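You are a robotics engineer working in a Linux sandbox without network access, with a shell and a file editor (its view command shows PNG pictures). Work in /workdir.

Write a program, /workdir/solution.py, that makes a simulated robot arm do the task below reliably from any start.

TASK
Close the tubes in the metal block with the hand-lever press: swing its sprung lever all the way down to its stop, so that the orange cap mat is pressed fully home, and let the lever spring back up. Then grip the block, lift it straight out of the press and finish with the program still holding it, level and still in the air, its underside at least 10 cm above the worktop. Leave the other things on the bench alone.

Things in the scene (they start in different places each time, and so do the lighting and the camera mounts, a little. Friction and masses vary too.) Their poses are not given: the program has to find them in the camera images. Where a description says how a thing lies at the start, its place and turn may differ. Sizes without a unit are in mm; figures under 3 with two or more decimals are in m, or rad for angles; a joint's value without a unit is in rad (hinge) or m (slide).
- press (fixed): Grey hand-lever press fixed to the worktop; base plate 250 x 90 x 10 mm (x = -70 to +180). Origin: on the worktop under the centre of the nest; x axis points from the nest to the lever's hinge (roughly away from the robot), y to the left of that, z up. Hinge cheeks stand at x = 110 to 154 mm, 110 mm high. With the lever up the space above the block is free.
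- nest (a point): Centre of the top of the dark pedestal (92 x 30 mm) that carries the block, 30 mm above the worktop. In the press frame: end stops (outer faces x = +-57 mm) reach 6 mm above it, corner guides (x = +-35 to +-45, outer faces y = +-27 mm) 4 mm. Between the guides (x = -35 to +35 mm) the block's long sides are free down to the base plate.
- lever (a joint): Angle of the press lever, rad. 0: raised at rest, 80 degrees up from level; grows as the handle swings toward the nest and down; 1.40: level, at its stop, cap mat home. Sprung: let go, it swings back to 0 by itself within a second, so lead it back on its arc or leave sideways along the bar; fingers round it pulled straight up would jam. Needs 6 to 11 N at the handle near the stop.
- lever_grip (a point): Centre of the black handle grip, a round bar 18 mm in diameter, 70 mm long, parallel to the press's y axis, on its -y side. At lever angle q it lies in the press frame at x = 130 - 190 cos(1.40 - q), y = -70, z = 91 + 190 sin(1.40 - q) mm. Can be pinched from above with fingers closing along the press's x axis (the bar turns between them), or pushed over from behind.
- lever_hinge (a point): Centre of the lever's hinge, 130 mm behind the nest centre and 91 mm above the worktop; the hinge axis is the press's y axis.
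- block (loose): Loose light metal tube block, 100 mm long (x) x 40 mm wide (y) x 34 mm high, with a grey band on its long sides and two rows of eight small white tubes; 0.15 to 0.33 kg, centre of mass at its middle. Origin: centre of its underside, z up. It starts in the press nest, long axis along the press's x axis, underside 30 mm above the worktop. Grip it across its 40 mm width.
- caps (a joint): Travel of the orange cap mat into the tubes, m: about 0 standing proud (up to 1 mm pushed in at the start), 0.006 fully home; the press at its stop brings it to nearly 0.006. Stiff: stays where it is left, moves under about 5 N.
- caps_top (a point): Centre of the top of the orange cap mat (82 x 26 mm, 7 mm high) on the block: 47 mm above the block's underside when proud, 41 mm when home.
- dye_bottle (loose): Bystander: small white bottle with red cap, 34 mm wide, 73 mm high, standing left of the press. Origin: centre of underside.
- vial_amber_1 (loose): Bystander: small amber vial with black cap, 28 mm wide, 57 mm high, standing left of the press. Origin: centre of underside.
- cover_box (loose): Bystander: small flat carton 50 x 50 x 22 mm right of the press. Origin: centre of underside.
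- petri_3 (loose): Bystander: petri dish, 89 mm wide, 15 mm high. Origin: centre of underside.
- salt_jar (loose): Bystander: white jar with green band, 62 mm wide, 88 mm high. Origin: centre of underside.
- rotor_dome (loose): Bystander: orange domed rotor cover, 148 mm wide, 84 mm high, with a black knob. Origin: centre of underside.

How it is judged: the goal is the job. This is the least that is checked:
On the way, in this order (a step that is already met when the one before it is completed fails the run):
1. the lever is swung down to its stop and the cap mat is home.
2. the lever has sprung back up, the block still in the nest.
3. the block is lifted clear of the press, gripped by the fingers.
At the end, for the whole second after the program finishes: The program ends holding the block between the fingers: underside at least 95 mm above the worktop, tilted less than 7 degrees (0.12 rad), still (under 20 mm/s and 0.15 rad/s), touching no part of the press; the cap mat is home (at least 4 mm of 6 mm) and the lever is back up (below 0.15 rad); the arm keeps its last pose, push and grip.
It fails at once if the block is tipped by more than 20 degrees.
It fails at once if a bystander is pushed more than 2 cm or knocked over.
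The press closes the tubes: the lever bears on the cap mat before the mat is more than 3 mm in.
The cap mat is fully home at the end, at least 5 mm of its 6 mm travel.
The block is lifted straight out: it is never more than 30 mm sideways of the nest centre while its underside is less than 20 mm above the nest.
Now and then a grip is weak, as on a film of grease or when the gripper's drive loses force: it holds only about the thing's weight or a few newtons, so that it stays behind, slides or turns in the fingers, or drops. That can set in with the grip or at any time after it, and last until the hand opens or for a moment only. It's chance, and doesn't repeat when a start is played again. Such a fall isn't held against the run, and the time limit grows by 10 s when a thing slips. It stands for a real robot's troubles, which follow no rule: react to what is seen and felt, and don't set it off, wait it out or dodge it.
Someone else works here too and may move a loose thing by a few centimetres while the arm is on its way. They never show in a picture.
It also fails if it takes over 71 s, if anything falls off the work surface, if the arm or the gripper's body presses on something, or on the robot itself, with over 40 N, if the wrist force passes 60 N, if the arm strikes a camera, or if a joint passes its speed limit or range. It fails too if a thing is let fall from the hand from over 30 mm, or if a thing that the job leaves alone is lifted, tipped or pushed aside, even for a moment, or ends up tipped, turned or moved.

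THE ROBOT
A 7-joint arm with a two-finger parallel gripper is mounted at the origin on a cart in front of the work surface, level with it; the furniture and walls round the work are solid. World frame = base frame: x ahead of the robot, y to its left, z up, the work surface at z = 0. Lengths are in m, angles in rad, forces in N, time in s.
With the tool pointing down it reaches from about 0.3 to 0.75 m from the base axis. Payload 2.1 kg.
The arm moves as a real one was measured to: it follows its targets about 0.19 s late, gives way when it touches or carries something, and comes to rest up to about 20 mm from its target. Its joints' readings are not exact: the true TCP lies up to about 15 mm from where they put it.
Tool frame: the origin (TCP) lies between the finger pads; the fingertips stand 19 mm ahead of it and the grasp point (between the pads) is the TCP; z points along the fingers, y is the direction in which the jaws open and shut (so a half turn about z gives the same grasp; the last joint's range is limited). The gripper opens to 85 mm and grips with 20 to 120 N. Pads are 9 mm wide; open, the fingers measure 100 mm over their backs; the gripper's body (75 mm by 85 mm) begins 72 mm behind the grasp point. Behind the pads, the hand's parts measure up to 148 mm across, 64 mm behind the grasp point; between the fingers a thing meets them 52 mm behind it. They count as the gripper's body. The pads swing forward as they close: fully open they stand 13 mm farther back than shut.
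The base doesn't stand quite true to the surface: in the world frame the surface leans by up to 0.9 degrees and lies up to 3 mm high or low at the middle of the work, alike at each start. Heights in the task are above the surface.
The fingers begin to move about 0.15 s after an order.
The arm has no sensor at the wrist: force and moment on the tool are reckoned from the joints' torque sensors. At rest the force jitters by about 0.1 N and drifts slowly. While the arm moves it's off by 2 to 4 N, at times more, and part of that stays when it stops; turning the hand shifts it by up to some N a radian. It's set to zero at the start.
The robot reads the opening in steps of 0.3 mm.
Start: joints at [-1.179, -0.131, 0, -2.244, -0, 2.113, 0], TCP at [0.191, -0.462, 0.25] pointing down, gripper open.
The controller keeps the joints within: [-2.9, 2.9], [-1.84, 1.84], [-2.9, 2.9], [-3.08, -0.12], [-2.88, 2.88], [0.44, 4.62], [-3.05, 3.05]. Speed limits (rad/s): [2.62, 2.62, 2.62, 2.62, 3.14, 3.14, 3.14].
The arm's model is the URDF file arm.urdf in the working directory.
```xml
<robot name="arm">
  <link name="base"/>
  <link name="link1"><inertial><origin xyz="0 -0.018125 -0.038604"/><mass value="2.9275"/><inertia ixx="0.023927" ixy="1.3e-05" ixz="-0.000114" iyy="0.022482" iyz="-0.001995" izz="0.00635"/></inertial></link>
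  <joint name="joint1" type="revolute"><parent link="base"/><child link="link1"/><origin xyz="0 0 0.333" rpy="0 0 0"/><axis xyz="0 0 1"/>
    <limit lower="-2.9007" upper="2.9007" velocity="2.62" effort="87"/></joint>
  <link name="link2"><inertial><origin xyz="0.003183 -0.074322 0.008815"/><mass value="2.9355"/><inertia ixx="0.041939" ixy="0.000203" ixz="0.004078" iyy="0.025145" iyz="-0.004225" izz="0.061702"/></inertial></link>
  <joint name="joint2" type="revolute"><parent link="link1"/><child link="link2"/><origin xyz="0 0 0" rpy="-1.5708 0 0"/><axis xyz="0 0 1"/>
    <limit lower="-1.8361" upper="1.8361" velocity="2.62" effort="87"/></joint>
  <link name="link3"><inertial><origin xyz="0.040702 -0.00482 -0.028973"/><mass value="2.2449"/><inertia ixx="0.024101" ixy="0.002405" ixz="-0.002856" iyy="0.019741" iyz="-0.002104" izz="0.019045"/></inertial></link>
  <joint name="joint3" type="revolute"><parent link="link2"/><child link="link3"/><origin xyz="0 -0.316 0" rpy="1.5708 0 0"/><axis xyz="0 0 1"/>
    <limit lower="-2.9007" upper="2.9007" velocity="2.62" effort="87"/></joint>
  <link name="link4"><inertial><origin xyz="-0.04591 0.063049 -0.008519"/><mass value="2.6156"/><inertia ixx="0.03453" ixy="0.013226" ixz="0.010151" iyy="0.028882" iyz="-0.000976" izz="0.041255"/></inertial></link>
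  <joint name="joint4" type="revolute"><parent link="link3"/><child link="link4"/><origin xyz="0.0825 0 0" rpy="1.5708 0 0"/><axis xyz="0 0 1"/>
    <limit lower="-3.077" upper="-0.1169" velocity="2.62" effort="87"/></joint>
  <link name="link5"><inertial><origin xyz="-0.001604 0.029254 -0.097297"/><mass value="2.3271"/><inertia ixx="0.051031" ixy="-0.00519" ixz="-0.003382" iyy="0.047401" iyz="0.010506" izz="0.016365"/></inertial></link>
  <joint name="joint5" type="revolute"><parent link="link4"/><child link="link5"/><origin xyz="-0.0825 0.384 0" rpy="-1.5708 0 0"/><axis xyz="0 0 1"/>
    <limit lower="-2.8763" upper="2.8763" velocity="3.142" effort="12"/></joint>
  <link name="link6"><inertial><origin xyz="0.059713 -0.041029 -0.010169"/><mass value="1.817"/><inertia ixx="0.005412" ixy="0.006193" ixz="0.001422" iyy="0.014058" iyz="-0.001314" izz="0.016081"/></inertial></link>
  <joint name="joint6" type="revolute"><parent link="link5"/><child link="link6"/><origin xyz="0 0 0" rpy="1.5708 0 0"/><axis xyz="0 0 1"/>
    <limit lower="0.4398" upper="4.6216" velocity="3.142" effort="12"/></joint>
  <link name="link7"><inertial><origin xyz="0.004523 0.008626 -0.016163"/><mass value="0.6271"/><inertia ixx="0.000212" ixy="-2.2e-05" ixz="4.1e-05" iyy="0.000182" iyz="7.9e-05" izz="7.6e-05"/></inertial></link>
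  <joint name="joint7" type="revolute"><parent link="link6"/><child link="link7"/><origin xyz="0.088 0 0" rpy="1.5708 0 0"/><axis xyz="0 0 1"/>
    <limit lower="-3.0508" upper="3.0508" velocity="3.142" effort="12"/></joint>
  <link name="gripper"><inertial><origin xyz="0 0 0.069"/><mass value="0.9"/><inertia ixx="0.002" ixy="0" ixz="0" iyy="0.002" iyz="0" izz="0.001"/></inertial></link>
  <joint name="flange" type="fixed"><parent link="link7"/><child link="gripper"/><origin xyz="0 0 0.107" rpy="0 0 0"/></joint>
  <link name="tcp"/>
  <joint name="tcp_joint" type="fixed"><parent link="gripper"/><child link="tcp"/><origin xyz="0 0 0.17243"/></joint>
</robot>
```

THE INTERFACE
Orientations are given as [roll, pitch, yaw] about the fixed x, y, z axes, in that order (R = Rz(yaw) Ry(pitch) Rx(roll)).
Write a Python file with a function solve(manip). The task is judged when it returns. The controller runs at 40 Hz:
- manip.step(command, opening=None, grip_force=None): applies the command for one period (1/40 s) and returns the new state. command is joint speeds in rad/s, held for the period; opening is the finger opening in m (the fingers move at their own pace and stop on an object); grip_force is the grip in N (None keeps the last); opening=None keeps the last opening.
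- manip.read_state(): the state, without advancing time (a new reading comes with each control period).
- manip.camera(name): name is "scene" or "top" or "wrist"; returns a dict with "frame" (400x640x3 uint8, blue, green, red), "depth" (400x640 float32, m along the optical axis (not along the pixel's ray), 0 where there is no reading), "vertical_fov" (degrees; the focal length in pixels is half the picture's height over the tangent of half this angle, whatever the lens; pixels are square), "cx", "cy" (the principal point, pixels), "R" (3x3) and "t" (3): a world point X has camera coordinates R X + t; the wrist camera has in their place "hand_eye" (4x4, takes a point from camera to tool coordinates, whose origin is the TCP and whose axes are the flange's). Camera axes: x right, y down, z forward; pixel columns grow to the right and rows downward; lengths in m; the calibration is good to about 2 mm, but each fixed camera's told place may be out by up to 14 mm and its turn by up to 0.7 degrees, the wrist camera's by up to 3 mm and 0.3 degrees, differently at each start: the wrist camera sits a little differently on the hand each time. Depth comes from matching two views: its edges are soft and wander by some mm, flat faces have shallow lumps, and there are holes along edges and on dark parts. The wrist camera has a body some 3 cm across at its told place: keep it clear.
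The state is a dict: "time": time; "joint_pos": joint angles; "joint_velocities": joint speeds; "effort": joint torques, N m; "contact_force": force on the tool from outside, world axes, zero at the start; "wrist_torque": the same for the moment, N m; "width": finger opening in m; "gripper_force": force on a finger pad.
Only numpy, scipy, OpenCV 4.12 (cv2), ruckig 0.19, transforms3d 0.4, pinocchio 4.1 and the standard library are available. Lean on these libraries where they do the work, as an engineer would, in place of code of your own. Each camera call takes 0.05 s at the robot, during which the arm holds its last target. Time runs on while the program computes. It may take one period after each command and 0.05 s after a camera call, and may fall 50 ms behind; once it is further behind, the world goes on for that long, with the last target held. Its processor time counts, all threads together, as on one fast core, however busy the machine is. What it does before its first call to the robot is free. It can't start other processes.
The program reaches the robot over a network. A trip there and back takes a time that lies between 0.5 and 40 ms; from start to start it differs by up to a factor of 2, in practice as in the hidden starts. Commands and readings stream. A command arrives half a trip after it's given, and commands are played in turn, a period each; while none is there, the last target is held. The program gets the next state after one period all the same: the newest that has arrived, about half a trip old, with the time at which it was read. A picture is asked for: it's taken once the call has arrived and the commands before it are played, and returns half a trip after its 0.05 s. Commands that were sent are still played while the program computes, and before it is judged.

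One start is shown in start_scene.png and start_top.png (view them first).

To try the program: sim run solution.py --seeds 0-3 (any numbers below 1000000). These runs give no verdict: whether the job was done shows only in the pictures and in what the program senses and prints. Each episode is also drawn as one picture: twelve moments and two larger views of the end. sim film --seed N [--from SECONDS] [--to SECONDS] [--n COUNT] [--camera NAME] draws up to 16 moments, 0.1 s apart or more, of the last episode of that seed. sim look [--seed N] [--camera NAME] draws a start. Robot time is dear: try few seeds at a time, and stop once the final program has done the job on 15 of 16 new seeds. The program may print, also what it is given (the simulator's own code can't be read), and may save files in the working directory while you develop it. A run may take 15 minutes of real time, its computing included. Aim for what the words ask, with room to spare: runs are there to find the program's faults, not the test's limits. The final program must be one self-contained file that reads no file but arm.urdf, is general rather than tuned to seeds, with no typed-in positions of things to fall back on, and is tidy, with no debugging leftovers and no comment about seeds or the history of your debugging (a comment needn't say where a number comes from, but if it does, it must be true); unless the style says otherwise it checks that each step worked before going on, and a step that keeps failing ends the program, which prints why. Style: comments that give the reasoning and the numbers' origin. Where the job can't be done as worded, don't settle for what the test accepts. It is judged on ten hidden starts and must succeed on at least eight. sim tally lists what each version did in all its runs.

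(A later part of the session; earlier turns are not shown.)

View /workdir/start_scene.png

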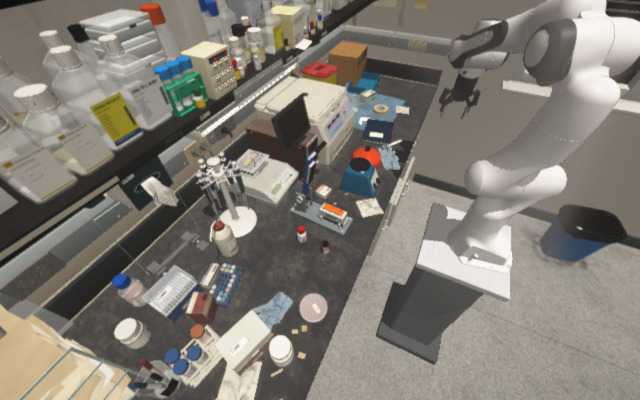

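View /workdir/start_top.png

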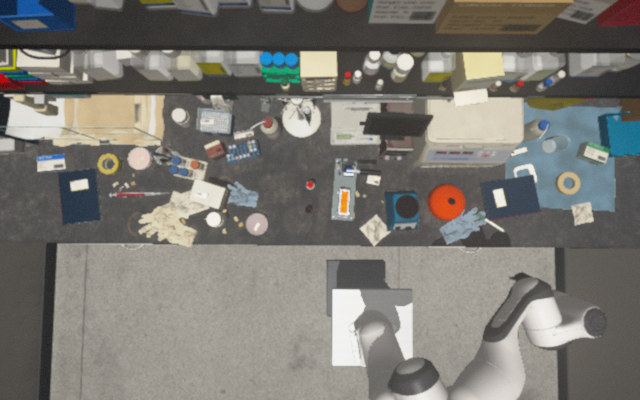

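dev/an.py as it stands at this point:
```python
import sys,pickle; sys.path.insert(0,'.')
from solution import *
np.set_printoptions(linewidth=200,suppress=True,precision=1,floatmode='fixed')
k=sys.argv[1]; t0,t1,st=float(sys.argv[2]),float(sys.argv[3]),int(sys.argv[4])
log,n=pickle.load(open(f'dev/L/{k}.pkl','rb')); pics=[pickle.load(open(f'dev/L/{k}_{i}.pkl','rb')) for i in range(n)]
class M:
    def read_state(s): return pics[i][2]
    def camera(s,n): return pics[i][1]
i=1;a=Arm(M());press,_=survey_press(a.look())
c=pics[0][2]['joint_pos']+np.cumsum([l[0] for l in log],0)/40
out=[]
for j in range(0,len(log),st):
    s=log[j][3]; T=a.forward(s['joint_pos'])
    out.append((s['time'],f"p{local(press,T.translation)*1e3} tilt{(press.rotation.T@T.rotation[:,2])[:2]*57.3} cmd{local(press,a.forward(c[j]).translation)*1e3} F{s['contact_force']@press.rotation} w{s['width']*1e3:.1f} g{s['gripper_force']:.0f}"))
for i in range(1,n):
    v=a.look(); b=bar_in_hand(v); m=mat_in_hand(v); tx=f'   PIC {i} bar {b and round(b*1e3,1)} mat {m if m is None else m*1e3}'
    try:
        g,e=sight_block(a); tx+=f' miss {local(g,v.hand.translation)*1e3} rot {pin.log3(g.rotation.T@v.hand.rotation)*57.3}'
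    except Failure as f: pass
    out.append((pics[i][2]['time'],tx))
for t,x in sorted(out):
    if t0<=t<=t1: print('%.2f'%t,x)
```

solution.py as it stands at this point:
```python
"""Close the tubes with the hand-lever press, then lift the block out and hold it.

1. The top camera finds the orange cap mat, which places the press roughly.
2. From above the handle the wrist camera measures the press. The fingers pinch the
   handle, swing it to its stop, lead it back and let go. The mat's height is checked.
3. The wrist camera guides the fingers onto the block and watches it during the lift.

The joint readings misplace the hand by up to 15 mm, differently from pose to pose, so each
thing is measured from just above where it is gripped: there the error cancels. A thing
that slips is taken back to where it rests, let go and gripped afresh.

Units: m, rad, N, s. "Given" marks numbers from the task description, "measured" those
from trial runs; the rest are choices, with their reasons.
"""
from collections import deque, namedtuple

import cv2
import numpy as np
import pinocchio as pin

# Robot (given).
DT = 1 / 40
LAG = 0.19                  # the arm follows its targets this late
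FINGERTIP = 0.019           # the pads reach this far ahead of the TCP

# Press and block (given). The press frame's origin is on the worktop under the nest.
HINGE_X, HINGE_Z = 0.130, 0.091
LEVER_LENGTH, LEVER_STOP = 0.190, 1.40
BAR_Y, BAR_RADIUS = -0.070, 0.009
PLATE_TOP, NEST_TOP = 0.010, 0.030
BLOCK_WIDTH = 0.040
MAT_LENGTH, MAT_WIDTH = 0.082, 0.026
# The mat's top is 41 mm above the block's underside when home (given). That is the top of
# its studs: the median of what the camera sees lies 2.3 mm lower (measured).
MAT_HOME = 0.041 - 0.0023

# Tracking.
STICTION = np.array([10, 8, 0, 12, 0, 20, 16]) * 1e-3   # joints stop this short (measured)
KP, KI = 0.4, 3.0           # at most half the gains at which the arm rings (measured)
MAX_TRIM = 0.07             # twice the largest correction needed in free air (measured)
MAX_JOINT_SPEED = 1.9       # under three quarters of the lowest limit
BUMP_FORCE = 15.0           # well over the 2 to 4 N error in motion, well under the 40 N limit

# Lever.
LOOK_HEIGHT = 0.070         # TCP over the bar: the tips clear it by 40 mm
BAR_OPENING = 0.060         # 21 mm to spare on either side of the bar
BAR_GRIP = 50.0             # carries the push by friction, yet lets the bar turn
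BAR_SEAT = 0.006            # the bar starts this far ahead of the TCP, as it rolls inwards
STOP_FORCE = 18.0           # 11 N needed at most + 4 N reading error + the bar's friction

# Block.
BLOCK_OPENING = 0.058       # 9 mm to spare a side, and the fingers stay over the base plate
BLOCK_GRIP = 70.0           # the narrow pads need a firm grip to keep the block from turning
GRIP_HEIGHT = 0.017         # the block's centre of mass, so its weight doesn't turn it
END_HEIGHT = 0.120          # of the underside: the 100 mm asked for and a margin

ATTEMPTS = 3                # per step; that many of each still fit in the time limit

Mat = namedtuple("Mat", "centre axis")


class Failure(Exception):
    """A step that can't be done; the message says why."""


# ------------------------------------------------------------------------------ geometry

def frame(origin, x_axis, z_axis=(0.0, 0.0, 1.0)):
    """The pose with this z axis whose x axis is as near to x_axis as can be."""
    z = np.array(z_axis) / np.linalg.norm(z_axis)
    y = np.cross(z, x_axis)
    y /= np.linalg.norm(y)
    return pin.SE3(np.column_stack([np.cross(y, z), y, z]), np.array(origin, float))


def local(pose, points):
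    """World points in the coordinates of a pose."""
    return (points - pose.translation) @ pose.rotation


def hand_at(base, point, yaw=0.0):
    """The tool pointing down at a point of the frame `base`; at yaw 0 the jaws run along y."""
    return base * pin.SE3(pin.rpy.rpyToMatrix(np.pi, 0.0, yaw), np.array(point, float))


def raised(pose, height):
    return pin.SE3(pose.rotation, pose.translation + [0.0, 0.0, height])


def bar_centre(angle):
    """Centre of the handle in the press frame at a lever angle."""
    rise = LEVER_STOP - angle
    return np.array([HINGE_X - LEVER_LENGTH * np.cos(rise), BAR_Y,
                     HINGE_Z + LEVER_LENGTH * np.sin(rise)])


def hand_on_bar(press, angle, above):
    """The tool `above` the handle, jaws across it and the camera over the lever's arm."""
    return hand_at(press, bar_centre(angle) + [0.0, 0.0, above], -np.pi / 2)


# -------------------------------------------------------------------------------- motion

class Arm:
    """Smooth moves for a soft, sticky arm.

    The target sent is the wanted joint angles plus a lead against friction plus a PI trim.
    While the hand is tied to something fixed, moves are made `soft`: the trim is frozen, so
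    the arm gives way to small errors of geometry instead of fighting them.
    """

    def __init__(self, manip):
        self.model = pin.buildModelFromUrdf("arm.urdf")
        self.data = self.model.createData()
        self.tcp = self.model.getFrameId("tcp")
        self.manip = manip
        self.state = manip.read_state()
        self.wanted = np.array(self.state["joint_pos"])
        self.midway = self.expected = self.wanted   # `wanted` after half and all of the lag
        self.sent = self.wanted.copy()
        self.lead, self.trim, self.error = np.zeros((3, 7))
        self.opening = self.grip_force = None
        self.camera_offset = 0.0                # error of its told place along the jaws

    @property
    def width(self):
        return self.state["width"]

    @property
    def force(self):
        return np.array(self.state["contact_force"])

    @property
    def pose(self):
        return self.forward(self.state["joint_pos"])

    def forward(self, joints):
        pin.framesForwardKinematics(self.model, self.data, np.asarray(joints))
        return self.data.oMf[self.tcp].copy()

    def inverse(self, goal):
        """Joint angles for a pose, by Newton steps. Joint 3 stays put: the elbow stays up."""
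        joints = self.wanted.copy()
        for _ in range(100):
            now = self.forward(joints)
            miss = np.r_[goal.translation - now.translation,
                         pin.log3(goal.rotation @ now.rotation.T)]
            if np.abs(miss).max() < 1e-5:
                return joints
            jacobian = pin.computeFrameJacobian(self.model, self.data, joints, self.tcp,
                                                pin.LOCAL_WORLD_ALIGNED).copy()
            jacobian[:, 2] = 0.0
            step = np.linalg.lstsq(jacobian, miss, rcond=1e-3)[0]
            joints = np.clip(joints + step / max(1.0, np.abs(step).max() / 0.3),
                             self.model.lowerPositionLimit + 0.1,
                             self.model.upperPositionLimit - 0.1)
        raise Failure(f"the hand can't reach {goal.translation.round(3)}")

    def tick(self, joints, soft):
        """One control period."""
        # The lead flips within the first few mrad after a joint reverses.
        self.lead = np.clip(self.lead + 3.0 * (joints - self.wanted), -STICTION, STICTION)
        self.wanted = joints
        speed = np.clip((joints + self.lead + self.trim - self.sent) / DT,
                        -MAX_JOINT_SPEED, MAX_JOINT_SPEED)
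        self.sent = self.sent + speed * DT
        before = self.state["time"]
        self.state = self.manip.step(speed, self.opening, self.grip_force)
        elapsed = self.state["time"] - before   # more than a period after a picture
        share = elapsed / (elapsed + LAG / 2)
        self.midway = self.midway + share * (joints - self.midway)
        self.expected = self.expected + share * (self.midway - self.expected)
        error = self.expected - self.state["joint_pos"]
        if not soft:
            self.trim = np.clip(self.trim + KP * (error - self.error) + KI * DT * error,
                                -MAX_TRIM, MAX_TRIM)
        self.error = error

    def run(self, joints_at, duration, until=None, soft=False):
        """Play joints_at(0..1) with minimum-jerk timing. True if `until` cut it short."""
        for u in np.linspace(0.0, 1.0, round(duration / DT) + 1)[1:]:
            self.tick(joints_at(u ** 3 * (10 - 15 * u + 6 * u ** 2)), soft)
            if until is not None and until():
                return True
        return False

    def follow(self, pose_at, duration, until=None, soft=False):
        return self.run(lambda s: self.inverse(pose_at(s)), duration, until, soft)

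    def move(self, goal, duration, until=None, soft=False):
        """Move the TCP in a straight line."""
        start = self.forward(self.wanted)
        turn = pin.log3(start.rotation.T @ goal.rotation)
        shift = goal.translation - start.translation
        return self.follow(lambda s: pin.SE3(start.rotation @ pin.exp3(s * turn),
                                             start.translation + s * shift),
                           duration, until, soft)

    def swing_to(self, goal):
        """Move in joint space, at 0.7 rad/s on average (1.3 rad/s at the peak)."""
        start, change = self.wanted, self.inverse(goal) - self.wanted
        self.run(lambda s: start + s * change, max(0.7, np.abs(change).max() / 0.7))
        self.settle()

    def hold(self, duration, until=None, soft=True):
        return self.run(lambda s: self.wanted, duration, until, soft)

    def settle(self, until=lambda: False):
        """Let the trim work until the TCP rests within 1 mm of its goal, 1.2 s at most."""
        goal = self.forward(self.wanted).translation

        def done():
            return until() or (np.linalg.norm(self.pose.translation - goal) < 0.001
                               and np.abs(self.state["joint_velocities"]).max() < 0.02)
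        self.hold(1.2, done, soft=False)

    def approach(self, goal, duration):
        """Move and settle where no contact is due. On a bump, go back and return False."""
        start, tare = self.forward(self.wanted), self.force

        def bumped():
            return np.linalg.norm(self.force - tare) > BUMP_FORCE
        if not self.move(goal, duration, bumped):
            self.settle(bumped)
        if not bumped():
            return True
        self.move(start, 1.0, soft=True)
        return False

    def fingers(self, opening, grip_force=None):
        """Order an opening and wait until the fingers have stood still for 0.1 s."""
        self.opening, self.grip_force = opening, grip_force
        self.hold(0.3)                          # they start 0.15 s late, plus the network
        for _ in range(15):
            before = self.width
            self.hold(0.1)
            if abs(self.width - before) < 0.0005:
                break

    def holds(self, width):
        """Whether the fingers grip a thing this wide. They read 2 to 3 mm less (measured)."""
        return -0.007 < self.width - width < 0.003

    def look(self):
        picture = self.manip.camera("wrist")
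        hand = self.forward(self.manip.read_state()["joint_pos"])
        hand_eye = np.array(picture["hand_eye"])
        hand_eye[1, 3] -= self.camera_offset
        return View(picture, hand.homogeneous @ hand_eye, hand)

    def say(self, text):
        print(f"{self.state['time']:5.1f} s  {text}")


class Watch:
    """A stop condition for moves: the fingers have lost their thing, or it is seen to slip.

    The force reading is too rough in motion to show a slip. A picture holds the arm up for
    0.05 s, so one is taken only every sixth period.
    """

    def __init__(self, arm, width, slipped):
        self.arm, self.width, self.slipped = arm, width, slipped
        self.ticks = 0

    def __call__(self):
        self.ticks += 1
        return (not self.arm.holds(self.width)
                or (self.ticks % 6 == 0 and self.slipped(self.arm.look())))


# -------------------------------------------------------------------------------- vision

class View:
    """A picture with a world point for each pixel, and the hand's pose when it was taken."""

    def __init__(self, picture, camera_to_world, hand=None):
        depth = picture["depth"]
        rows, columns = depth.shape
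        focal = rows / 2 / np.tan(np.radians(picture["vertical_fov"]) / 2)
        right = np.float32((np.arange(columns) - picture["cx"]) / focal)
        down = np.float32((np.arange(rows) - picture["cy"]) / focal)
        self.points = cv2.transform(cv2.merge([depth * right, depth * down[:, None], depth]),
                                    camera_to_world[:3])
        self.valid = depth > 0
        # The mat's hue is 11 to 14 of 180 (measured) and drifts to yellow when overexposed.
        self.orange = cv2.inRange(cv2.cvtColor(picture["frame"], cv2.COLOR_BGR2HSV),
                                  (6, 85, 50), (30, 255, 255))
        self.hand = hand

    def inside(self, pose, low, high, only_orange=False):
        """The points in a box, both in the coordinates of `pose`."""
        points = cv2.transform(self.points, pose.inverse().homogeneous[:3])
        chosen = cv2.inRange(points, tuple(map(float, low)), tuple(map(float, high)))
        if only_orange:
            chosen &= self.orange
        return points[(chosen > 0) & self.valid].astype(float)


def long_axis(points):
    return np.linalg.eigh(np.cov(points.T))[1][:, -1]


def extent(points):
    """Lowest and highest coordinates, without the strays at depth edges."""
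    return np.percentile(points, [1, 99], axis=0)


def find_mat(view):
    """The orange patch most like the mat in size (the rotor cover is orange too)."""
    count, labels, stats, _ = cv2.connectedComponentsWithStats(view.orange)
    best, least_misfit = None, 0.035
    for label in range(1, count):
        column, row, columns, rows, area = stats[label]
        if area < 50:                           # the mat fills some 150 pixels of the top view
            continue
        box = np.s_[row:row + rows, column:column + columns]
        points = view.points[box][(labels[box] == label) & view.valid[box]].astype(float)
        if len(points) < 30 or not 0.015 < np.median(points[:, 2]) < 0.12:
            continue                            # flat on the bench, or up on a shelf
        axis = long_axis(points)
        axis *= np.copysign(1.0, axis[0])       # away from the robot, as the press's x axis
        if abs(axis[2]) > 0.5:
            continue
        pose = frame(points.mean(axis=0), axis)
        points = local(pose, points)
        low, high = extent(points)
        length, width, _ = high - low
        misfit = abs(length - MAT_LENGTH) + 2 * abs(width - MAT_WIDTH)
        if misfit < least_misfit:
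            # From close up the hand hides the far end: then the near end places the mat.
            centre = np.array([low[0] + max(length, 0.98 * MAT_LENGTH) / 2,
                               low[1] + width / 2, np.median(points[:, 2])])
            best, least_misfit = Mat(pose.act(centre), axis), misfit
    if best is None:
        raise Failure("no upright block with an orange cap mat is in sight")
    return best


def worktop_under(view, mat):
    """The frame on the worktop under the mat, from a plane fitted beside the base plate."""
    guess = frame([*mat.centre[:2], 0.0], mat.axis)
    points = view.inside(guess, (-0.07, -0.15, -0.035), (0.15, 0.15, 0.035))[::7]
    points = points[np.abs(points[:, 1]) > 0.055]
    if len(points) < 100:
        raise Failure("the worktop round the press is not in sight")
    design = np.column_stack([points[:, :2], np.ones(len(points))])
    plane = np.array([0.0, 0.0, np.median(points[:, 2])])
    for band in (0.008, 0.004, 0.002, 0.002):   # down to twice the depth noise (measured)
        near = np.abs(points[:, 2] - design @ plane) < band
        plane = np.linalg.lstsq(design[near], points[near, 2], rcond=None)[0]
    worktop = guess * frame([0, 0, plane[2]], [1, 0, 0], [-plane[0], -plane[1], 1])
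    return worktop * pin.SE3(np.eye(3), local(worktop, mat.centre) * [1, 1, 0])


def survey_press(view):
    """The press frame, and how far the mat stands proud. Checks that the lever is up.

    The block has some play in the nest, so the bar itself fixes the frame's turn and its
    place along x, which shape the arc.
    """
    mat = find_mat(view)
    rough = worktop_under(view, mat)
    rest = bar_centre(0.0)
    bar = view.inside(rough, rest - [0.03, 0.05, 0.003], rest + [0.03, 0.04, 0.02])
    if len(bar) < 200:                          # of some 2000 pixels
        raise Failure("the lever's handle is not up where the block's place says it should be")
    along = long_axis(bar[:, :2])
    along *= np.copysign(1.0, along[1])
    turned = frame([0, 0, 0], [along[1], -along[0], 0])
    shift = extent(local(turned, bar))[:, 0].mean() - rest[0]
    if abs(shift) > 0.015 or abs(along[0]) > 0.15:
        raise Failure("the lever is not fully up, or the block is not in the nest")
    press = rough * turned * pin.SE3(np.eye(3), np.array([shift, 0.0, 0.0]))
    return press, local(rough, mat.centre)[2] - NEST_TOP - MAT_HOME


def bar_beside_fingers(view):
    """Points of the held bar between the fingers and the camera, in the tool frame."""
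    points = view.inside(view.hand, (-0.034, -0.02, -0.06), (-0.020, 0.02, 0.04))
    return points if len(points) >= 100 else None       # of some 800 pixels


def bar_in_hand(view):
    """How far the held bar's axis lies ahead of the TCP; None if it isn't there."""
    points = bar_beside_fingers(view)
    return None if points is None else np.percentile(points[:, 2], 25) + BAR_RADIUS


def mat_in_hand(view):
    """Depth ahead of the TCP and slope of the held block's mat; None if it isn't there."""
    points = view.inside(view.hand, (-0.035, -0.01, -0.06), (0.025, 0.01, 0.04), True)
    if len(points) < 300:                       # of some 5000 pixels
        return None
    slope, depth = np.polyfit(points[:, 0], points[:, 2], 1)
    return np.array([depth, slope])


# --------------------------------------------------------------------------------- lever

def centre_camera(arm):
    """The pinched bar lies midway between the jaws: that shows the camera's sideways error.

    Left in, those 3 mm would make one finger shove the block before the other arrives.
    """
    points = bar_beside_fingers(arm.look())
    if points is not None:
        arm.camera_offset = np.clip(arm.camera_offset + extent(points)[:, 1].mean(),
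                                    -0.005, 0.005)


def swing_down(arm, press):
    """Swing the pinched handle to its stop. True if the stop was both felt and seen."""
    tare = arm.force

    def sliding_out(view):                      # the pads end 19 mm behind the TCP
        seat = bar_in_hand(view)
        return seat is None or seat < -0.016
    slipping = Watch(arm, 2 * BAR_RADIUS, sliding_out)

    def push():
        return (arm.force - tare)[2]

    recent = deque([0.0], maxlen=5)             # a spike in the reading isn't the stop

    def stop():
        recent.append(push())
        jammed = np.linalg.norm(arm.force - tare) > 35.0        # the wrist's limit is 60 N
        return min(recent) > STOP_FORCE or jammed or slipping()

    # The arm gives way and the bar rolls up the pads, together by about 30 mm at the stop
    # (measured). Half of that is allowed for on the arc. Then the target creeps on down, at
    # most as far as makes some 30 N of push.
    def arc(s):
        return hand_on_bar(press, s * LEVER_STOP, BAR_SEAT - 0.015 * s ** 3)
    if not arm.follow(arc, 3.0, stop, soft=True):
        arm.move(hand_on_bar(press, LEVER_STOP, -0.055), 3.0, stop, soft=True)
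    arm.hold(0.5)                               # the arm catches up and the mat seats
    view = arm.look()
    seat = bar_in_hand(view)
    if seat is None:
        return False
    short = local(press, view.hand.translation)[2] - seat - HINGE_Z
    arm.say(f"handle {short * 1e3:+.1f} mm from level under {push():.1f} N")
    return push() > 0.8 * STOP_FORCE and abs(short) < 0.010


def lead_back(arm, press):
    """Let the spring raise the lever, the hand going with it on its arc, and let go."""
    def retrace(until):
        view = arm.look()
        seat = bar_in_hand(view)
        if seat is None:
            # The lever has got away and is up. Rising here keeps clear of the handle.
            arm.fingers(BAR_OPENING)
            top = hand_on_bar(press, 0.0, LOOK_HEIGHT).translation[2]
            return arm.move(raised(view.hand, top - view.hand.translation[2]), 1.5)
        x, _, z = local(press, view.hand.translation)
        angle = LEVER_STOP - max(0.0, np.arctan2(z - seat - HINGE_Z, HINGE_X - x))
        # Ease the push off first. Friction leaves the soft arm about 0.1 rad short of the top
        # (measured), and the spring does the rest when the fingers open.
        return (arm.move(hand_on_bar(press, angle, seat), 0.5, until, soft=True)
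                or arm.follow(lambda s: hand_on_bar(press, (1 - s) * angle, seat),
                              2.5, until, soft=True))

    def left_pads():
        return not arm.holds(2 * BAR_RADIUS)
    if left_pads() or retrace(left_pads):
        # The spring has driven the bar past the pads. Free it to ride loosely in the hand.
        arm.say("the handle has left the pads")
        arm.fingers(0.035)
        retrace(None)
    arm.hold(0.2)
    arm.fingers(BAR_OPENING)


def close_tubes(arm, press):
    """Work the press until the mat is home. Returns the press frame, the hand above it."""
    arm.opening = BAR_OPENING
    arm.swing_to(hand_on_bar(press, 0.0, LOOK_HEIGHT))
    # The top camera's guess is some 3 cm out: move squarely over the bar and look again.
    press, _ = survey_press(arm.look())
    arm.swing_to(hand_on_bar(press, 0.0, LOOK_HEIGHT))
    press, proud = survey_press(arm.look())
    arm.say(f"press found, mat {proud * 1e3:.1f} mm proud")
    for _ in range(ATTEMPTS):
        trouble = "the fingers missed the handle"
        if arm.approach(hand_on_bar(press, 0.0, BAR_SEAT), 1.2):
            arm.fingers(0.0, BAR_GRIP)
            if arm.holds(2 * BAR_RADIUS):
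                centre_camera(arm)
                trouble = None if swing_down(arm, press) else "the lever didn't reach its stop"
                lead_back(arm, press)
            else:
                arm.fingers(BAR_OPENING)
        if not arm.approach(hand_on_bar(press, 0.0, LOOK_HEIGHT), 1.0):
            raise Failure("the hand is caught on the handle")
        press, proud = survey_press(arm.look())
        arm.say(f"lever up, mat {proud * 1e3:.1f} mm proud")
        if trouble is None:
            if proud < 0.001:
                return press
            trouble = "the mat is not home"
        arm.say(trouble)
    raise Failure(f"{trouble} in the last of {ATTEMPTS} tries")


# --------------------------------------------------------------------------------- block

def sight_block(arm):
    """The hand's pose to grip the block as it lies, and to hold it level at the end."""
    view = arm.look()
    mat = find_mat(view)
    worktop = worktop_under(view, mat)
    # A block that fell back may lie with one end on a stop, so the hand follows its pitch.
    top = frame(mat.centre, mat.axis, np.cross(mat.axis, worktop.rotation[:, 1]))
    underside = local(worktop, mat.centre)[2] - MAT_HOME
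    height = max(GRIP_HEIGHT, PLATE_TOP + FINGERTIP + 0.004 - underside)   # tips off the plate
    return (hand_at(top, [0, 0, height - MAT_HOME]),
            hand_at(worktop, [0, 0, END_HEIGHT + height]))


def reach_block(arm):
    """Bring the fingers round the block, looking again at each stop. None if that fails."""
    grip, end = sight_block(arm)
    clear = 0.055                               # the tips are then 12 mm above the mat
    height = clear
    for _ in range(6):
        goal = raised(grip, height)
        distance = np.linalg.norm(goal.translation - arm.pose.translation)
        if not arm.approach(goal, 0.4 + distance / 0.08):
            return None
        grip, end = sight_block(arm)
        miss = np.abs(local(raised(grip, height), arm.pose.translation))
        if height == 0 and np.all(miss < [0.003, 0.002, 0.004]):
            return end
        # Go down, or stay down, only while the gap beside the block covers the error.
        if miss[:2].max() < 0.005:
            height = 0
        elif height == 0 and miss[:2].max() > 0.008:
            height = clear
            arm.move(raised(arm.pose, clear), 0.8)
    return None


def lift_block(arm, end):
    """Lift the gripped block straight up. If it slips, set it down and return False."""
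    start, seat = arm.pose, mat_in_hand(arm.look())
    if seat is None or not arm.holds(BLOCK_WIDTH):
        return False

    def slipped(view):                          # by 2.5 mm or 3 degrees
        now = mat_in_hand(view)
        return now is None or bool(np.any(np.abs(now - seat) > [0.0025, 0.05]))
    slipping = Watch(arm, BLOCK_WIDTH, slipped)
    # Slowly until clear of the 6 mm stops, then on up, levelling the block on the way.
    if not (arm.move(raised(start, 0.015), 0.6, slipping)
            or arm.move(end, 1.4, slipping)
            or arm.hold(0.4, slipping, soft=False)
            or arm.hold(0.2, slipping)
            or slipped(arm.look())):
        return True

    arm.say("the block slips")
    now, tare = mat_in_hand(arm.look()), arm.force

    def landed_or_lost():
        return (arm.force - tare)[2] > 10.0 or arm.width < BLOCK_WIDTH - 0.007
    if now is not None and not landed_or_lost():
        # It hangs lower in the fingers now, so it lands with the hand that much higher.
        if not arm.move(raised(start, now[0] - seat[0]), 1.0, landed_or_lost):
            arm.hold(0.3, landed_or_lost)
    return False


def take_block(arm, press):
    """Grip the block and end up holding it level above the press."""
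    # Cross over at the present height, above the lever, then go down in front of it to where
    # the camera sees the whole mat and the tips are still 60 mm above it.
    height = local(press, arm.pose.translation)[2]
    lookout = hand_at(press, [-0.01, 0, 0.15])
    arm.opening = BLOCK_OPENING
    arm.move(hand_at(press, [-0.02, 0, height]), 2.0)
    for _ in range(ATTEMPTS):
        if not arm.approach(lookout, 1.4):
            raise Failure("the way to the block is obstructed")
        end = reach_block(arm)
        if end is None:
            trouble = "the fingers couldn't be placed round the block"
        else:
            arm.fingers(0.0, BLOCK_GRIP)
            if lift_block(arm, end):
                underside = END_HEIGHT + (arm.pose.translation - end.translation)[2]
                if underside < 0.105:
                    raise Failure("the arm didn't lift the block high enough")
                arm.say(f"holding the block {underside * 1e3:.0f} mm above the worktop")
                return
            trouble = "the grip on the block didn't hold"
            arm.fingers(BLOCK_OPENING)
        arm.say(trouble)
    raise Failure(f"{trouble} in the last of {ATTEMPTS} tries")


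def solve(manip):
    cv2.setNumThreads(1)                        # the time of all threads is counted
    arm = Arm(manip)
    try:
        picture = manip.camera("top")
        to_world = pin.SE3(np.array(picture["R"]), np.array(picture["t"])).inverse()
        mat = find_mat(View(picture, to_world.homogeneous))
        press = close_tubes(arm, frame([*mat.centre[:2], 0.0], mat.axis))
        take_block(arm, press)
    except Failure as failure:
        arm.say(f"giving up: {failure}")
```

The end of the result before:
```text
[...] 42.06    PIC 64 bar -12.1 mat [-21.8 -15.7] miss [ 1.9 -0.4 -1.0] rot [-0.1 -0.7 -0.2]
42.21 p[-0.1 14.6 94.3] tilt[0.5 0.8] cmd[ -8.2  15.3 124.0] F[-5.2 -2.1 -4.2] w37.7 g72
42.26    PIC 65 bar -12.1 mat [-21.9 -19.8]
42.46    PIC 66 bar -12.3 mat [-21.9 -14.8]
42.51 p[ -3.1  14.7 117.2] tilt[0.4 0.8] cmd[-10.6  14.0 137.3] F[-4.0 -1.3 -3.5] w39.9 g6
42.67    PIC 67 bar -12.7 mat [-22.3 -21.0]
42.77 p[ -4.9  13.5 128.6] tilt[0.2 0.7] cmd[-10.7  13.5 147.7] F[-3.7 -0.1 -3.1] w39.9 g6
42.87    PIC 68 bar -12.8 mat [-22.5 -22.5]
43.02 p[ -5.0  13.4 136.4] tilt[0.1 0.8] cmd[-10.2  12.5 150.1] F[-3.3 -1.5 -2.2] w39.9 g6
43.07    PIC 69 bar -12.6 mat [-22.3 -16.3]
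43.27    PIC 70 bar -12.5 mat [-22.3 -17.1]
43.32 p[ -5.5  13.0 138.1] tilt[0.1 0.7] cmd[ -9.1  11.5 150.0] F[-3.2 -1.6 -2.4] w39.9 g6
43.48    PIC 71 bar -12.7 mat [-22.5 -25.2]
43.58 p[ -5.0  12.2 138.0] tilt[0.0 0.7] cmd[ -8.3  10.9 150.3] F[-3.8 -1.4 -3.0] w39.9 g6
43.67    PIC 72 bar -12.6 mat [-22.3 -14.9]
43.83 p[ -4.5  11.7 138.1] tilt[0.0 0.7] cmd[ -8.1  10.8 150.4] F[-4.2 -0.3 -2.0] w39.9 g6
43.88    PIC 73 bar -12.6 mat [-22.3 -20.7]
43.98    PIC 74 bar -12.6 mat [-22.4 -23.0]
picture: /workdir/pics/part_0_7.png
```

```bash
cd /workdir; python3 - <<'E'
s=open('solution.py').read()
def r(a,b):
    global s
    assert s.count(a)==1,a
    s=s.replace(a,b)
r("BAR_GRIP = 50.0             # carries the push by friction, yet lets the bar turn\n","BAR_GRIP = 30.0             # carries the push if friction is over 0.4, yet lets the bar turn\nBAR_LOOSE = 0.035           # opening at which the bar rides freely between the finger links\n")
r("GRIP_HEIGHT = 0.017         # the block's centre of mass, so its weight doesn't turn it","GRIP_HEIGHT = 0.019         # just over the centre of mass; the pads then cover the whole side")
r('''        """Whether the fingers grip a thing this wide. They read 2 to 3 mm less (measured)."""
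        return -0.007 < self.width - width < 0.003
''','''        """Whether the pads press on a thing this wide. They read 2 to 3 mm less (measured)."""
        return (-0.007 < self.width - width < 0.003
                and self.state["gripper_force"] > self.grip_force / 3)
''')
r('''    def fingers(self, opening, grip_force=None):
        """Order an opening and wait until the fingers have stood still for 0.1 s."""
        self.opening, self.grip_force = opening, grip_force
''','''    def fingers(self, opening, grip_force=None):
        """Order an opening and wait until the fingers have stood still for 0.1 s."""
        self.opening, self.grip_force = opening, grip_force or self.grip_force
''')
a=s.index("class Watch:"); b=s.index("# -------------------------------------------------------------------------------- vision")
s=s[:a]+'''class Watch:
    """A stop condition for moves: the grip is felt to fail, or the thing is seen to slip.

    The wrist force is too rough in motion to show a slip. A picture holds the arm up for
    0.05 s, so one is taken only every sixth period.
    """

    def __init__(self, arm, felt, seen):
        self.arm, self.felt, self.seen = arm, felt, seen
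        self.ticks = 0

    def __call__(self):
        self.ticks += 1
        return self.felt() or (self.ticks % 6 == 0 and self.seen(self.arm.look()))


'''+s[b:]
a=s.index("def centre_camera"); b=s.index("def close_tubes")
s=s[:a]+'''def pinch_bar(arm):
    """Close the fingers on the handle. True if they hold it."""
    arm.fingers(0.0, BAR_GRIP)
    if not arm.holds(2 * BAR_RADIUS):
        return False
    # The pinched bar lies midway between the jaws, which shows the camera's sideways error.
    # Left in, those 3 mm would make one finger shove the block before the other arrives.
    points = bar_beside_fingers(arm.look())
    if points is None:
        return False
    arm.camera_offset = np.clip(arm.camera_offset + extent(points)[:, 1].mean(), -0.005, 0.005)
    # If the grip fails, the spring drives the bar up between the finger links, and fingers
    # that went on closing would crush it there. So they get no more travel than they need.
    arm.opening = arm.width - 0.0006            # two steps of the reading
    return True


def bar_lost(arm):
    """Whether the pinch has failed. If so, the fingers part at once, clear of the bar."""
    if not arm.holds(2 * BAR_RADIUS):
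        arm.opening = BAR_LOOSE
    return arm.opening == BAR_LOOSE


def swing_down(arm, press):
    """Swing the pinched handle to its stop. True if the stop was both felt and seen."""
    tare = arm.force
    pushes = deque([0.0], maxlen=5)             # a spike in the reading isn't the stop

    def sliding_out(view):                      # in a sound grip it rolls in as far as the TCP
        seat = bar_in_hand(view)
        return seat is None or seat < -0.012
    slipping = Watch(arm, lambda: bar_lost(arm), sliding_out)

    def stop():
        pushes.append((arm.force - tare)[2])
        jammed = np.linalg.norm(arm.force - tare) > 35.0        # the wrist's limit is 60 N
        return slipping() or jammed or min(pushes) > STOP_FORCE

    # The arm gives way and the bar rolls up the pads, together by about 30 mm at the stop
    # (measured). Half of that is allowed for on the arc. Then the target creeps on down at
    # 20 mm/s, at most as far as makes some 30 N of push.
    def arc(s):
        return hand_on_bar(press, s * LEVER_STOP, BAR_SEAT - 0.015 * s ** 3)
    if not arm.follow(arc, 3.0, stop, soft=True):
        for above in np.arange(BAR_SEAT - 0.015, -0.055, -0.020 * DT):
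            arm.tick(arm.inverse(hand_on_bar(press, LEVER_STOP, above)), soft=True)
            if stop():
                break
    # Dwell, for the arm to catch up and the mat to seat.
    if min(pushes) <= STOP_FORCE or arm.hold(0.4, lambda: bar_lost(arm)):
        return False
    view = arm.look()
    seat = bar_in_hand(view)
    if seat is None:
        return False
    short = local(press, view.hand.translation)[2] - seat - HINGE_Z
    arm.say(f"handle {short * 1e3:+.1f} mm from level under {(arm.force - tare)[2]:.1f} N")
    return abs(short) < 0.010                   # the joint readings allow no closer check


def lead_back(arm, press):
    """Let the spring raise the lever, the hand going with it on its arc, and let go."""
    def retrace(until):
        view = arm.look()
        seat = bar_in_hand(view)
        if seat is None:
            # The lever has got away and is up. Rising here keeps clear of the handle.
            arm.fingers(BAR_OPENING)
            top = hand_on_bar(press, 0.0, LOOK_HEIGHT).translation[2]
            return arm.move(raised(view.hand, top - view.hand.translation[2]), 1.5)
        x, _, z = local(press, view.hand.translation)
        angle = LEVER_STOP - np.clip(np.arctan2(z - seat - HINGE_Z, HINGE_X - x), 0, LEVER_STOP)
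        # Ease the push off first. Friction leaves the soft arm about 0.1 rad short of the top
        # (measured), and the spring does the rest when the fingers open.
        return (arm.move(hand_on_bar(press, angle, seat), 0.5, until, soft=True)
                or arm.follow(lambda s: hand_on_bar(press, (1 - s) * angle, seat),
                              2.5, until, soft=True))

    def lost():
        return bar_lost(arm)
    if arm.hold(DT, lost) or retrace(lost):
        arm.say("the handle has left the pads; it rides back loosely in the hand")
        arm.fingers(BAR_LOOSE)
        retrace(None)
    arm.fingers(BAR_OPENING)


'''+s[b:]
r('''            arm.fingers(0.0, BAR_GRIP)
            if arm.holds(2 * BAR_RADIUS):
                centre_camera(arm)
''','''            if pinch_bar(arm):
''')
r('"the fingers missed the handle"','"the fingers got no hold of the handle"')
r("Watch(arm, BLOCK_WIDTH, slipped)","Watch(arm, lambda: not arm.holds(BLOCK_WIDTH), slipped)")
open('solution.py','w').write(s)
E
rm dev/L/*
(cat solution.py dev/rec.py dev/inj.py; echo "PLAN={1:(4.6,.019,.4),3:(2.0,.0403,99)}") > dev/run.py; sim run dev/run.py --seeds 7;  python3 dev/an.py 51673 8 32 10
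```

```text
seed 7: ran (34.18 s, 0.11 s of it while the program computed)
  peaks (forces smoothed over 0.04 s; joint_speed as a share of its limit): {'wrist_N': 23.79, 'joint_speed': 0.41}
  printed:
      6.5 s  press found, mat 6.2 mm proud
     14.7 s  handle +4.1 mm from level under 21.7 N
     20.0 s  lever up, mat 0.1 mm proud
     32.7 s  holding the block 120 mm above the worktop
    log 51673
seed 7 drawn, picture: /workdir/pics/film_14_7.png
1 run
8.18 p[ 97.3 -71.6 285.4] tilt[-0.0 -0.1] cmd[ 99.1 -73.3 282.3] F[ 0.6 -2.3 -0.6] w60.0 g0
8.43 p[ 97.6 -72.2 284.5] tilt[-0.0 -0.1] cmd[ 99.2 -73.1 282.0] F[ 1.9 -2.8  0.2] w60.0 g0
8.68 p[ 97.6 -72.2 284.5] tilt[-0.0 -0.1] cmd[ 99.2 -73.1 282.0] F[ 2.0 -3.2  0.1] w24.0 g0
8.93    PIC 3 bar 6.3 mat None miss [  97.8   74.4 -230.3] rot [ 0.2  0.3 91.7]
8.98 p[ 97.6 -72.3 284.6] tilt[-0.0 -0.1] cmd[ 99.1 -73.1 282.1] F[ 0.1 -2.2  1.8] w15.9 g33
9.13    PIC 4 bar 6.2 mat None miss [  98.0   74.2 -230.3] rot [ 0.3  0.3 91.5]
9.28 p[ 97.5 -72.2 284.6] tilt[-0.0 -0.1] cmd[ 93.6 -69.4 289.2] F[-0.2 -3.1  1.3] w15.9 g33
9.33    PIC 5 bar 6.1 mat None miss [  97.7   74.4 -230.2] rot [ 0.2  0.3 91.7]
9.53    PIC 6 bar 6.3 mat None miss [  98.2   74.0 -230.2] rot [ 0.2  0.3 91.3]
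9.63 p[ 95.3 -71.7 284.5] tilt[ 0.3 -0.4] cmd[ 78.9 -64.9 289.2] F[ 3.2 -5.4 -0.1] w15.9 g33
9.74    PIC 7 bar 6.1 mat None miss [  96.1   74.1 -229.3] rot [ 0.0  0.7 91.0]
9.94    PIC 8 bar 6.0 mat None miss [  89.2   74.2 -229.1] rot [ 0.7  1.4 91.0]
9.99 p[ 85.8 -71.2 283.0] tilt[ 1.0 -0.4] cmd[ 59.5 -65.0 283.1] F[ 4.8 -5.3  0.2] w15.9 g33
10.14    PIC 9 bar 5.9 mat None miss [  84.6   73.3 -226.6] rot [ 0.8  1.4 90.6]
10.29 p[ 69.7 -70.4 279.5] tilt[ 1.6 -0.2] cmd[ 31.9 -65.0 270.4] F[ 6.7 -6.1  3.5] w15.9 g32
10.34    PIC 10 bar 6.6 mat None miss [  72.9   73.6 -223.5] rot [ 1.0  1.4 90.7]
10.55    PIC 11 bar 7.3 mat None miss [  55.5   72.8 -217.8] rot [ 1.2  1.6 90.3]
10.65 p[ 36.3 -68.9 267.8] tilt[1.7 0.1] cmd[  0.8 -65.0 248.3] F[ 4.5 -7.0  5.5] w15.9 g32
10.75    PIC 12 bar 8.2 mat None miss [  64.7   73.3 -200.5] rot [-5.9 -5.7 90.7]
10.95    PIC 13 bar 7.4 mat None
11.00 p[  1.2 -66.9 243.2] tilt[1.6 0.3] cmd[-27.9 -65.1 215.8] F[ 3.4 -3.4  6.7] w15.9 g33
11.15    PIC 14 bar 6.0 mat None
11.30 p[-28.0 -65.3 211.3] tilt[1.4 0.5] cmd[-50.3 -66.7 172.3] F[ 1.4 -1.9  9.3] w15.9 g34
11.35    PIC 15 bar 4.6 mat None
11.56    PIC 16 bar 3.7 mat None
11.66 p[-51.1 -63.6 172.1] tilt[1.3 0.9] cmd[-62.8 -66.9 136.5] F[-0.8 -1.8  8.0] w15.9 g36
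11.76    PIC 17 bar 2.7 mat None
11.96    PIC 18 bar 1.8 mat None miss [-370.6  140.4  -67.4] rot [ 4.5  6.5 42.9]
12.01 p[-63.1 -62.4 138.0] tilt[1.1 1.0] cmd[-68.1 -67.1 107.7] F[-0.6 -1.8  8.4] w15.9 g38
12.16    PIC 19 bar 0.8 mat None
12.31 p[-67.6 -61.8 115.1] tilt[0.9 0.9] cmd[-69.6 -67.1  89.6] F[-3.0 -2.9  8.2] w15.9 g38
12.36    PIC 20 bar 0.3 mat None
12.57    PIC 21 bar -0.3 mat None
12.67 p[-69.0 -61.5 102.6] tilt[0.8 0.9] cmd[-69.3 -67.4  82.3] F[-2.7  0.8 11.8] w15.9 g39
12.77    PIC 22 bar -0.4 mat None
12.97    PIC 23 bar -0.5 mat None
13.02 p[-69.1 -61.5 100.4] tilt[0.8 0.9] cmd[-69.1 -67.5  81.0] F[-4.0 -0.8 11.8] w15.9 g39
13.17    PIC 24 bar -0.6 mat None
13.32 p[-69.3 -61.5  98.8] tilt[0.8 1.0] cmd[-68.6 -67.8  76.1] F[-2.3 -2.5 12.1] w15.9 g39
13.37    PIC 25 bar -0.5 mat None
13.57    PIC 26 bar -0.5 mat None
13.68 p[-69.5 -61.3  94.4] tilt[0.7 1.0] cmd[-68.1 -68.1  71.1] F[-3.6 -4.7 15.6] w15.9 g40
13.78    PIC 27 bar -0.9 mat None
13.97    PIC 28 bar -0.9 mat None
14.03 p[-69.5 -61.4  94.4] tilt[0.7 1.0] cmd[-67.6 -68.4  66.2] F[-3.7 -4.9 18.4] w15.9 g40
14.18    PIC 29 bar -0.9 mat None
14.32 p[-69.6 -61.4  94.3] tilt[0.8 1.0] cmd[-67.2 -68.7  62.2] F[-4.5 -7.7 22.4] w15.9 g41
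14.57 p[-69.6 -61.3  94.2] tilt[0.8 1.0] cmd[-67.2 -68.7  62.2] F[-4.6 -8.2 22.7] w15.9 g41
14.73    PIC 30 bar -0.8 mat None
14.81    PIC 31 bar -0.8 mat None
14.93 p[-69.6 -61.3  94.2] tilt[0.8 1.0] cmd[-67.9 -70.4  71.6] F[-4.5 -8.4 22.6] w15.9 g41
15.18 p[-69.5 -61.2  94.7] tilt[0.8 1.1] cmd[-68.0 -65.7 101.3] F[-2.4 -3.9  6.7] w15.9 g39
15.43 p[-69.0 -61.4 102.9] tilt[0.8 0.9] cmd[-67.1 -64.1 106.3] F[-4.3 -2.2  3.6] w15.9 g39
15.68 p[-68.8 -61.3 106.3] tilt[0.8 1.0] cmd[-66.0 -62.9 114.1] F[-1.9 -4.2  4.6] w15.9 g39
15.93 p[-68.0 -61.5 112.4] tilt[0.7 0.6] cmd[-60.8 -65.1 134.1] F[-1.1 -3.7  2.6] w15.9 g39
16.18 p[-64.0 -62.2 132.6] tilt[0.6 0.2] cmd[-46.6 -69.4 167.4] F[-4.0  0.7  0.5] w15.9 g38
16.43 p[-51.1 -63.6 170.8] tilt[0.6 0.3] cmd[-26.8 -70.8 207.9] F[-2.3  0.4  1.1] w15.9 g36
16.68 p[-24.4 -65.8 215.1] tilt[1.1 0.6] cmd[  3.5 -73.4 236.7] F[-1.9  0.8 -0.3] w15.9 g34
16.93 p[  8.6 -68.0 248.4] tilt[1.3 0.9] cmd[ 40.0 -74.3 262.7] F[-1.0  1.5  0.6] w15.9 g33
17.18 p[ 43.7 -70.0 271.0] tilt[1.3 0.8] cmd[ 71.5 -74.9 276.4] F[-2.3  2.5  2.1] w15.9 g31
17.43 p[ 72.4 -71.4 282.8] tilt[1.3 0.6] cmd[ 90.9 -75.3 281.7] F[-0.9  1.0  3.8] w15.9 g31
17.68 p[ 88.9 -72.1 287.4] tilt[1.2 0.4] cmd[ 97.4 -75.4 283.0] F[ 0.3 -0.6  2.9] w15.9 g30
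17.93 p[ 93.3 -72.2 288.3] tilt[1.1 0.3] cmd[ 97.7 -75.4 283.1] F[-3.0 -0.3  4.6] w15.9 g30
18.18 p[ 95.4 -74.5 283.3] tilt[ 0.8 -0.1] cmd[ 97.7 -75.4 283.1] F[ 0.6 -2.2  0.7] w48.0 g0
18.43 p[ 95.6 -75.0 280.7] tilt[ 0.6 -0.3] cmd[ 97.7 -75.4 283.1] F[ 1.2 -2.5  1.5] w60.0 g0
18.68 p[ 96.3 -74.2 282.0] tilt[ 0.7 -0.2] cmd[ 98.8 -72.5 299.8] F[ 0.1 -3.0  0.5] w60.0 g0
18.93 p[ 99.9 -71.2 299.3] tilt[1.0 0.1] cmd[ 94.5 -72.0 326.8] F[-0.0 -2.3 -2.1] w60.0 g0
19.18 p[ 99.4 -70.9 328.2] tilt[ 0.4 -0.0] cmd[ 91.0 -71.0 349.6] F[ 1.2 -0.5 -1.0] w60.0 g0
19.43 p[ 97.5 -70.3 347.8] tilt[0.3 0.2] cmd[ 90.9 -71.6 350.3] F[ 1.9 -2.3 -1.5] w60.0 g0
19.68 p[ 96.6 -70.8 348.3] tilt[0.1 0.0] cmd[ 91.7 -72.3 349.5] F[-1.3 -1.0 -0.5] w60.0 g0
19.93 p[ 96.7 -71.4 348.2] tilt[0.0 0.0] cmd[ 92.6 -72.5 349.4] F[ 0.3 -1.4 -0.6] w60.0 g0
20.01    PIC 32 bar None mat None miss [  94.6   72.2 -299.3] rot [ 0.1  0.1 91.2]
20.23 p[ 97.0 -72.0 348.1] tilt[-0.0 -0.0] cmd[ 87.3 -68.7 347.9] F[ 1.4 -0.3 -0.2] w58.0 g0
20.48 p[ 90.6 -67.8 346.6] tilt[-0.3 -0.2] cmd[ 76.1 -66.7 339.3] F[ 1.3 -2.2  1.0] w58.0 g0
20.73 p[ 79.5 -61.3 341.5] tilt[-0.7 -0.7] cmd[ 61.2 -54.3 345.1] F[ 1.6 -3.5  1.4] w58.0 g0
20.98 p[ 61.6 -46.9 343.4] tilt[-0.6 -0.5] cmd[ 36.5 -38.7 349.7] F[ 0.7 -0.2  0.2] w58.0 g0
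21.23 p[ 34.8 -29.8 349.0] tilt[-0.3 -0.1] cmd[ 11.8 -25.6 349.1] F[-0.9 -0.4 -0.4] w58.0 g0
21.48 p[  9.9 -18.2 348.9] tilt[-0.4 -0.2] cmd[ -6.3 -12.6 346.9] F[-1.5 -0.5  0.3] w58.0 g0
21.73 p[ -7.3  -7.8 347.5] tilt[-0.3 -0.1] cmd[-15.4  -4.1 347.0] F[-0.8  0.1  0.7] w58.0 g0
21.98 p[-15.2  -2.8 347.9] tilt[-0.3 -0.0] cmd[-17.0  -1.8 347.1] F[-1.3  0.1 -0.2] w58.0 g0
22.23 p[-15.8  -1.8 347.7] tilt[-0.2  0.1] cmd[-15.0   0.9 335.2] F[-2.1  0.8  0.9] w58.0 g0
22.48 p[-13.3   0.1 332.7] tilt[0.0 0.5] cmd[ -8.6  -5.0 296.4] F[-0.9  0.5  1.7] w58.0 g0
22.73 p[ -8.0  -1.9 285.3] tilt[-0.1  0.3] cmd[ -9.0  -5.4 234.7] F[-2.0 -1.3  0.7] w58.0 g0
22.98 p[ -8.9  -1.7 219.7] tilt[-0.3  0.0] cmd[ -8.2  -3.7 181.4] F[-2.3  0.9  0.3] w58.0 g0
23.23 p[ -8.2  -1.4 170.6] tilt[-0.3 -0.2] cmd[ -6.5  -2.4 157.4] F[-1.9 -0.4 -0.5] w58.0 g0
23.48 p[ -6.5  -0.5 154.5] tilt[-0.2 -0.2] cmd[ -7.4  -2.3 155.6] F[-3.1 -0.6 -1.2] w58.0 g0
23.73 p[ -7.1   0.9 154.6] tilt[-0.1 -0.0] cmd[ -8.0  -3.5 152.0] F[ 0.4  1.2 -0.6] w58.0 g0
23.98 p[ -7.4  -0.4 152.1] tilt[-0.1 -0.0] cmd[ -8.1  -3.9 150.1] F[-2.4  0.0 -1.4] w58.0 g0
24.23 p[ -7.6  -1.0 151.0] tilt[-0.1 -0.0] cmd[ -8.1  -3.4 149.5] F[-2.6  0.8 -0.3] w58.0 g0
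24.48 p[ -7.8  -0.8 151.0] tilt[-0.1 -0.0] cmd[ -8.0  -3.3 148.7] F[-2.3 -0.1 -0.8] w58.0 g0
24.63    PIC 33 bar None mat None miss [ -4.8   7.8 -98.3] rot [-0.7  0.0  1.1]
24.78 p[ -7.8  -1.0 150.6] tilt[-0.1 -0.0] cmd[ -7.7  -2.6 147.1] F[-2.3 -0.2  0.4] w58.0 g0
25.03 p[ -7.2   0.1 148.5] tilt[0.0 0.2] cmd[ -4.6   3.2 133.8] F[-3.0 -1.5  0.4] w58.0 g0
25.28 p[ -4.2   5.3 133.6] tilt[0.3 0.8] cmd[  1.3  13.8 117.6] F[-1.4  1.5  1.5] w58.0 g0
25.53 p[ -0.9   9.8 115.1] tilt[0.4 1.1] cmd[  1.9  16.5 110.5] F[-2.7 -0.7  1.9] w58.0 g0
25.78 p[  0.0  11.9 109.8] tilt[0.2 0.9] cmd[  0.3  15.0 110.1] F[-2.4 -0.2  0.1] w58.0 g0
26.03 p[ -0.0  12.1 109.9] tilt[0.2 0.9] cmd[ -1.1  13.5 108.3] F[-2.2 -0.1 -0.2] w58.0 g0
26.28 p[ -0.0  11.9 109.6] tilt[0.2 0.8] cmd[ -2.5  12.1 106.7] F[-3.1 -0.1 -0.5] w58.0 g0
26.53 p[ -0.2  11.5 108.2] tilt[0.2 0.7] cmd[ -3.7  11.1 106.2] F[-1.9  0.8  0.2] w58.0 g0
26.78 p[ -0.5  11.4 107.8] tilt[0.1 0.7] cmd[ -4.7  10.2 106.1] F[-0.0  0.9 -0.3] w58.0 g0
26.86    PIC 34 bar 42.9 mat [35.2 -2.7] miss [  4.1  -3.8 -55.4] rot [-0.0  0.2  0.2]
27.08 p[ -0.8  11.6 107.7] tilt[0.0 0.8] cmd[ -7.1   7.0 100.3] F[-0.2  0.4  0.2] w58.0 g0
27.33 p[-4.6  5.7 98.5] tilt[-0.5 -0.1] cmd[-12.5   1.0  75.1] F[-1.3  2.0 -0.0] w58.0 g0
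27.58 p[-7.9  2.9 73.6] tilt[-0.6 -0.1] cmd[-10.2   8.3  58.4] F[-2.5 -0.2  1.2] w58.0 g0
27.83 p[-7.6  5.9 55.8] tilt[-0.4  0.4] cmd[-8.6 11.7 52.4] F[-1.1  0.4  0.9] w58.0 g0
28.08 p[-7.0  7.2 52.6] tilt[-0.3  0.6] cmd[-6.9 14.3 53.4] F[-1.3 -1.4  0.6] w58.0 g0
28.33 p[-5.5  9.7 54.7] tilt[-0.2  0.8] cmd[-6.5 14.6 51.4] F[-1.0  1.3  0.6] w58.0 g0
28.58 p[-5.6  9.5 53.4] tilt[-0.2  0.7] cmd[-5.9 15.2 50.4] F[-2.1  1.4  0.3] w58.0 g0
28.79    PIC 35 bar -11.1 mat [-20.8 -20.5] miss [ 1.3 -0.9 -0.2] rot [-0.1 -0.9  0.4]
28.89 p[-5.2 10.3 52.3] tilt[-0.3  0.7] cmd[-5.5 15.5 50.6] F[-2.7  1.5 -0.2] w58.0 g0
29.14 p[-4.4 11.7 53.5] tilt[-0.2  0.9] cmd[-5.5 15.5 50.6] F[-0.4  1.6 -2.7] w37.7 g72
29.24    PIC 36 bar -11.0 mat [-20.2 -21.7] miss [ 1.8 -1.9 -0.6] rot [ 0.1 -0.8  0.4]
29.44    PIC 37 bar -10.7 mat [-20.1 -18.9] miss [ 1.9 -2.0 -0.6] rot [ 0.1 -0.8  0.4]
29.49 p[-4.4 11.7 53.1] tilt[-0.2  0.9] cmd[-5.3 15.2 62.7] F[-1.4  1.3 -1.6] w37.7 g72
29.64    PIC 38 bar -10.4 mat [-20.1 -21.5] miss [ 1.8 -2.0 -0.7] rot [ 0.1 -0.9  0.3]
29.79 p[-4.0 12.2 54.9] tilt[-0.2  0.7] cmd[-6.3 13.8 79.0] F[-3.2 -0.7 -3.4] w37.7 g72
29.84    PIC 39 bar -10.7 mat [-20.1 -18.1] miss [ 1.9 -1.9 -0.7] rot [-0.1 -0.7  0.4]
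30.05    PIC 40 bar -10.8 mat [-20.1 -19.6] miss [ 1.8 -2.0 -0.7] rot [ 0.2 -0.8  0.3]
30.15 p[-1.0 16.4 70.1] tilt[0.1 1.3] cmd[-8.3 11.0 80.1] F[-5.1 -0.3 -1.4] w37.7 g72
30.25    PIC 41 bar -10.9 mat [-20.0 -16.0] miss [ 1.9 -2.1 -0.7] rot [ 0.5 -0.8  0.3]
30.45    PIC 42 bar -10.7 mat [-19.9  -9.8] miss [ 2.0 -2.0 -0.7] rot [ 0.2 -0.5  0.3]
30.50 p[-1.9 14.7 70.9] tilt[-0.1  0.9] cmd[-11.2   9.1  86.8] F[-2.7  1.0 -2.0] w37.7 g72
30.65    PIC 43 bar -10.9 mat [-20.0 -13.4] miss [ 1.9 -2.0 -0.7] rot [ 0.1 -0.6  0.4]
30.80 p[-3.9 14.9 79.9] tilt[-0.1  0.9] cmd[-13.6  10.5 112.7] F[-1.2 -0.1 -3.6] w37.7 g72
30.85    PIC 44 bar -10.7 mat [-20.0 -12.9] miss [ 1.9 -1.9 -0.7] rot [ 0.1 -0.7  0.4]
31.06    PIC 45 bar -10.8 mat [-20.0 -16.5]
31.16 p[ -6.8  15.5 112.3] tilt[-0.0  1.2] cmd[-16.2   8.5 132.8] F[-1.1  1.3 -2.8] w37.7 g72
31.26    PIC 46 bar -10.8 mat [-20.0 -13.7]
31.46    PIC 47 bar -10.7 mat [-20.1 -17.1]
31.51 p[ -9.3  12.4 129.2] tilt[-0.2  0.9] cmd[-16.2   7.1 148.6] F[-1.6 -1.0 -3.6] w37.7 g72
31.66    PIC 48 bar -10.7 mat [-20.0 -18.0]
31.81 p[-10.0  10.7 140.0] tilt[-0.2  0.9] cmd[-13.9   6.5 153.4] F[-2.6  0.4 -2.5] w37.7 g72
31.87    PIC 49 bar -10.8 mat [-20.0 -13.7]
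```

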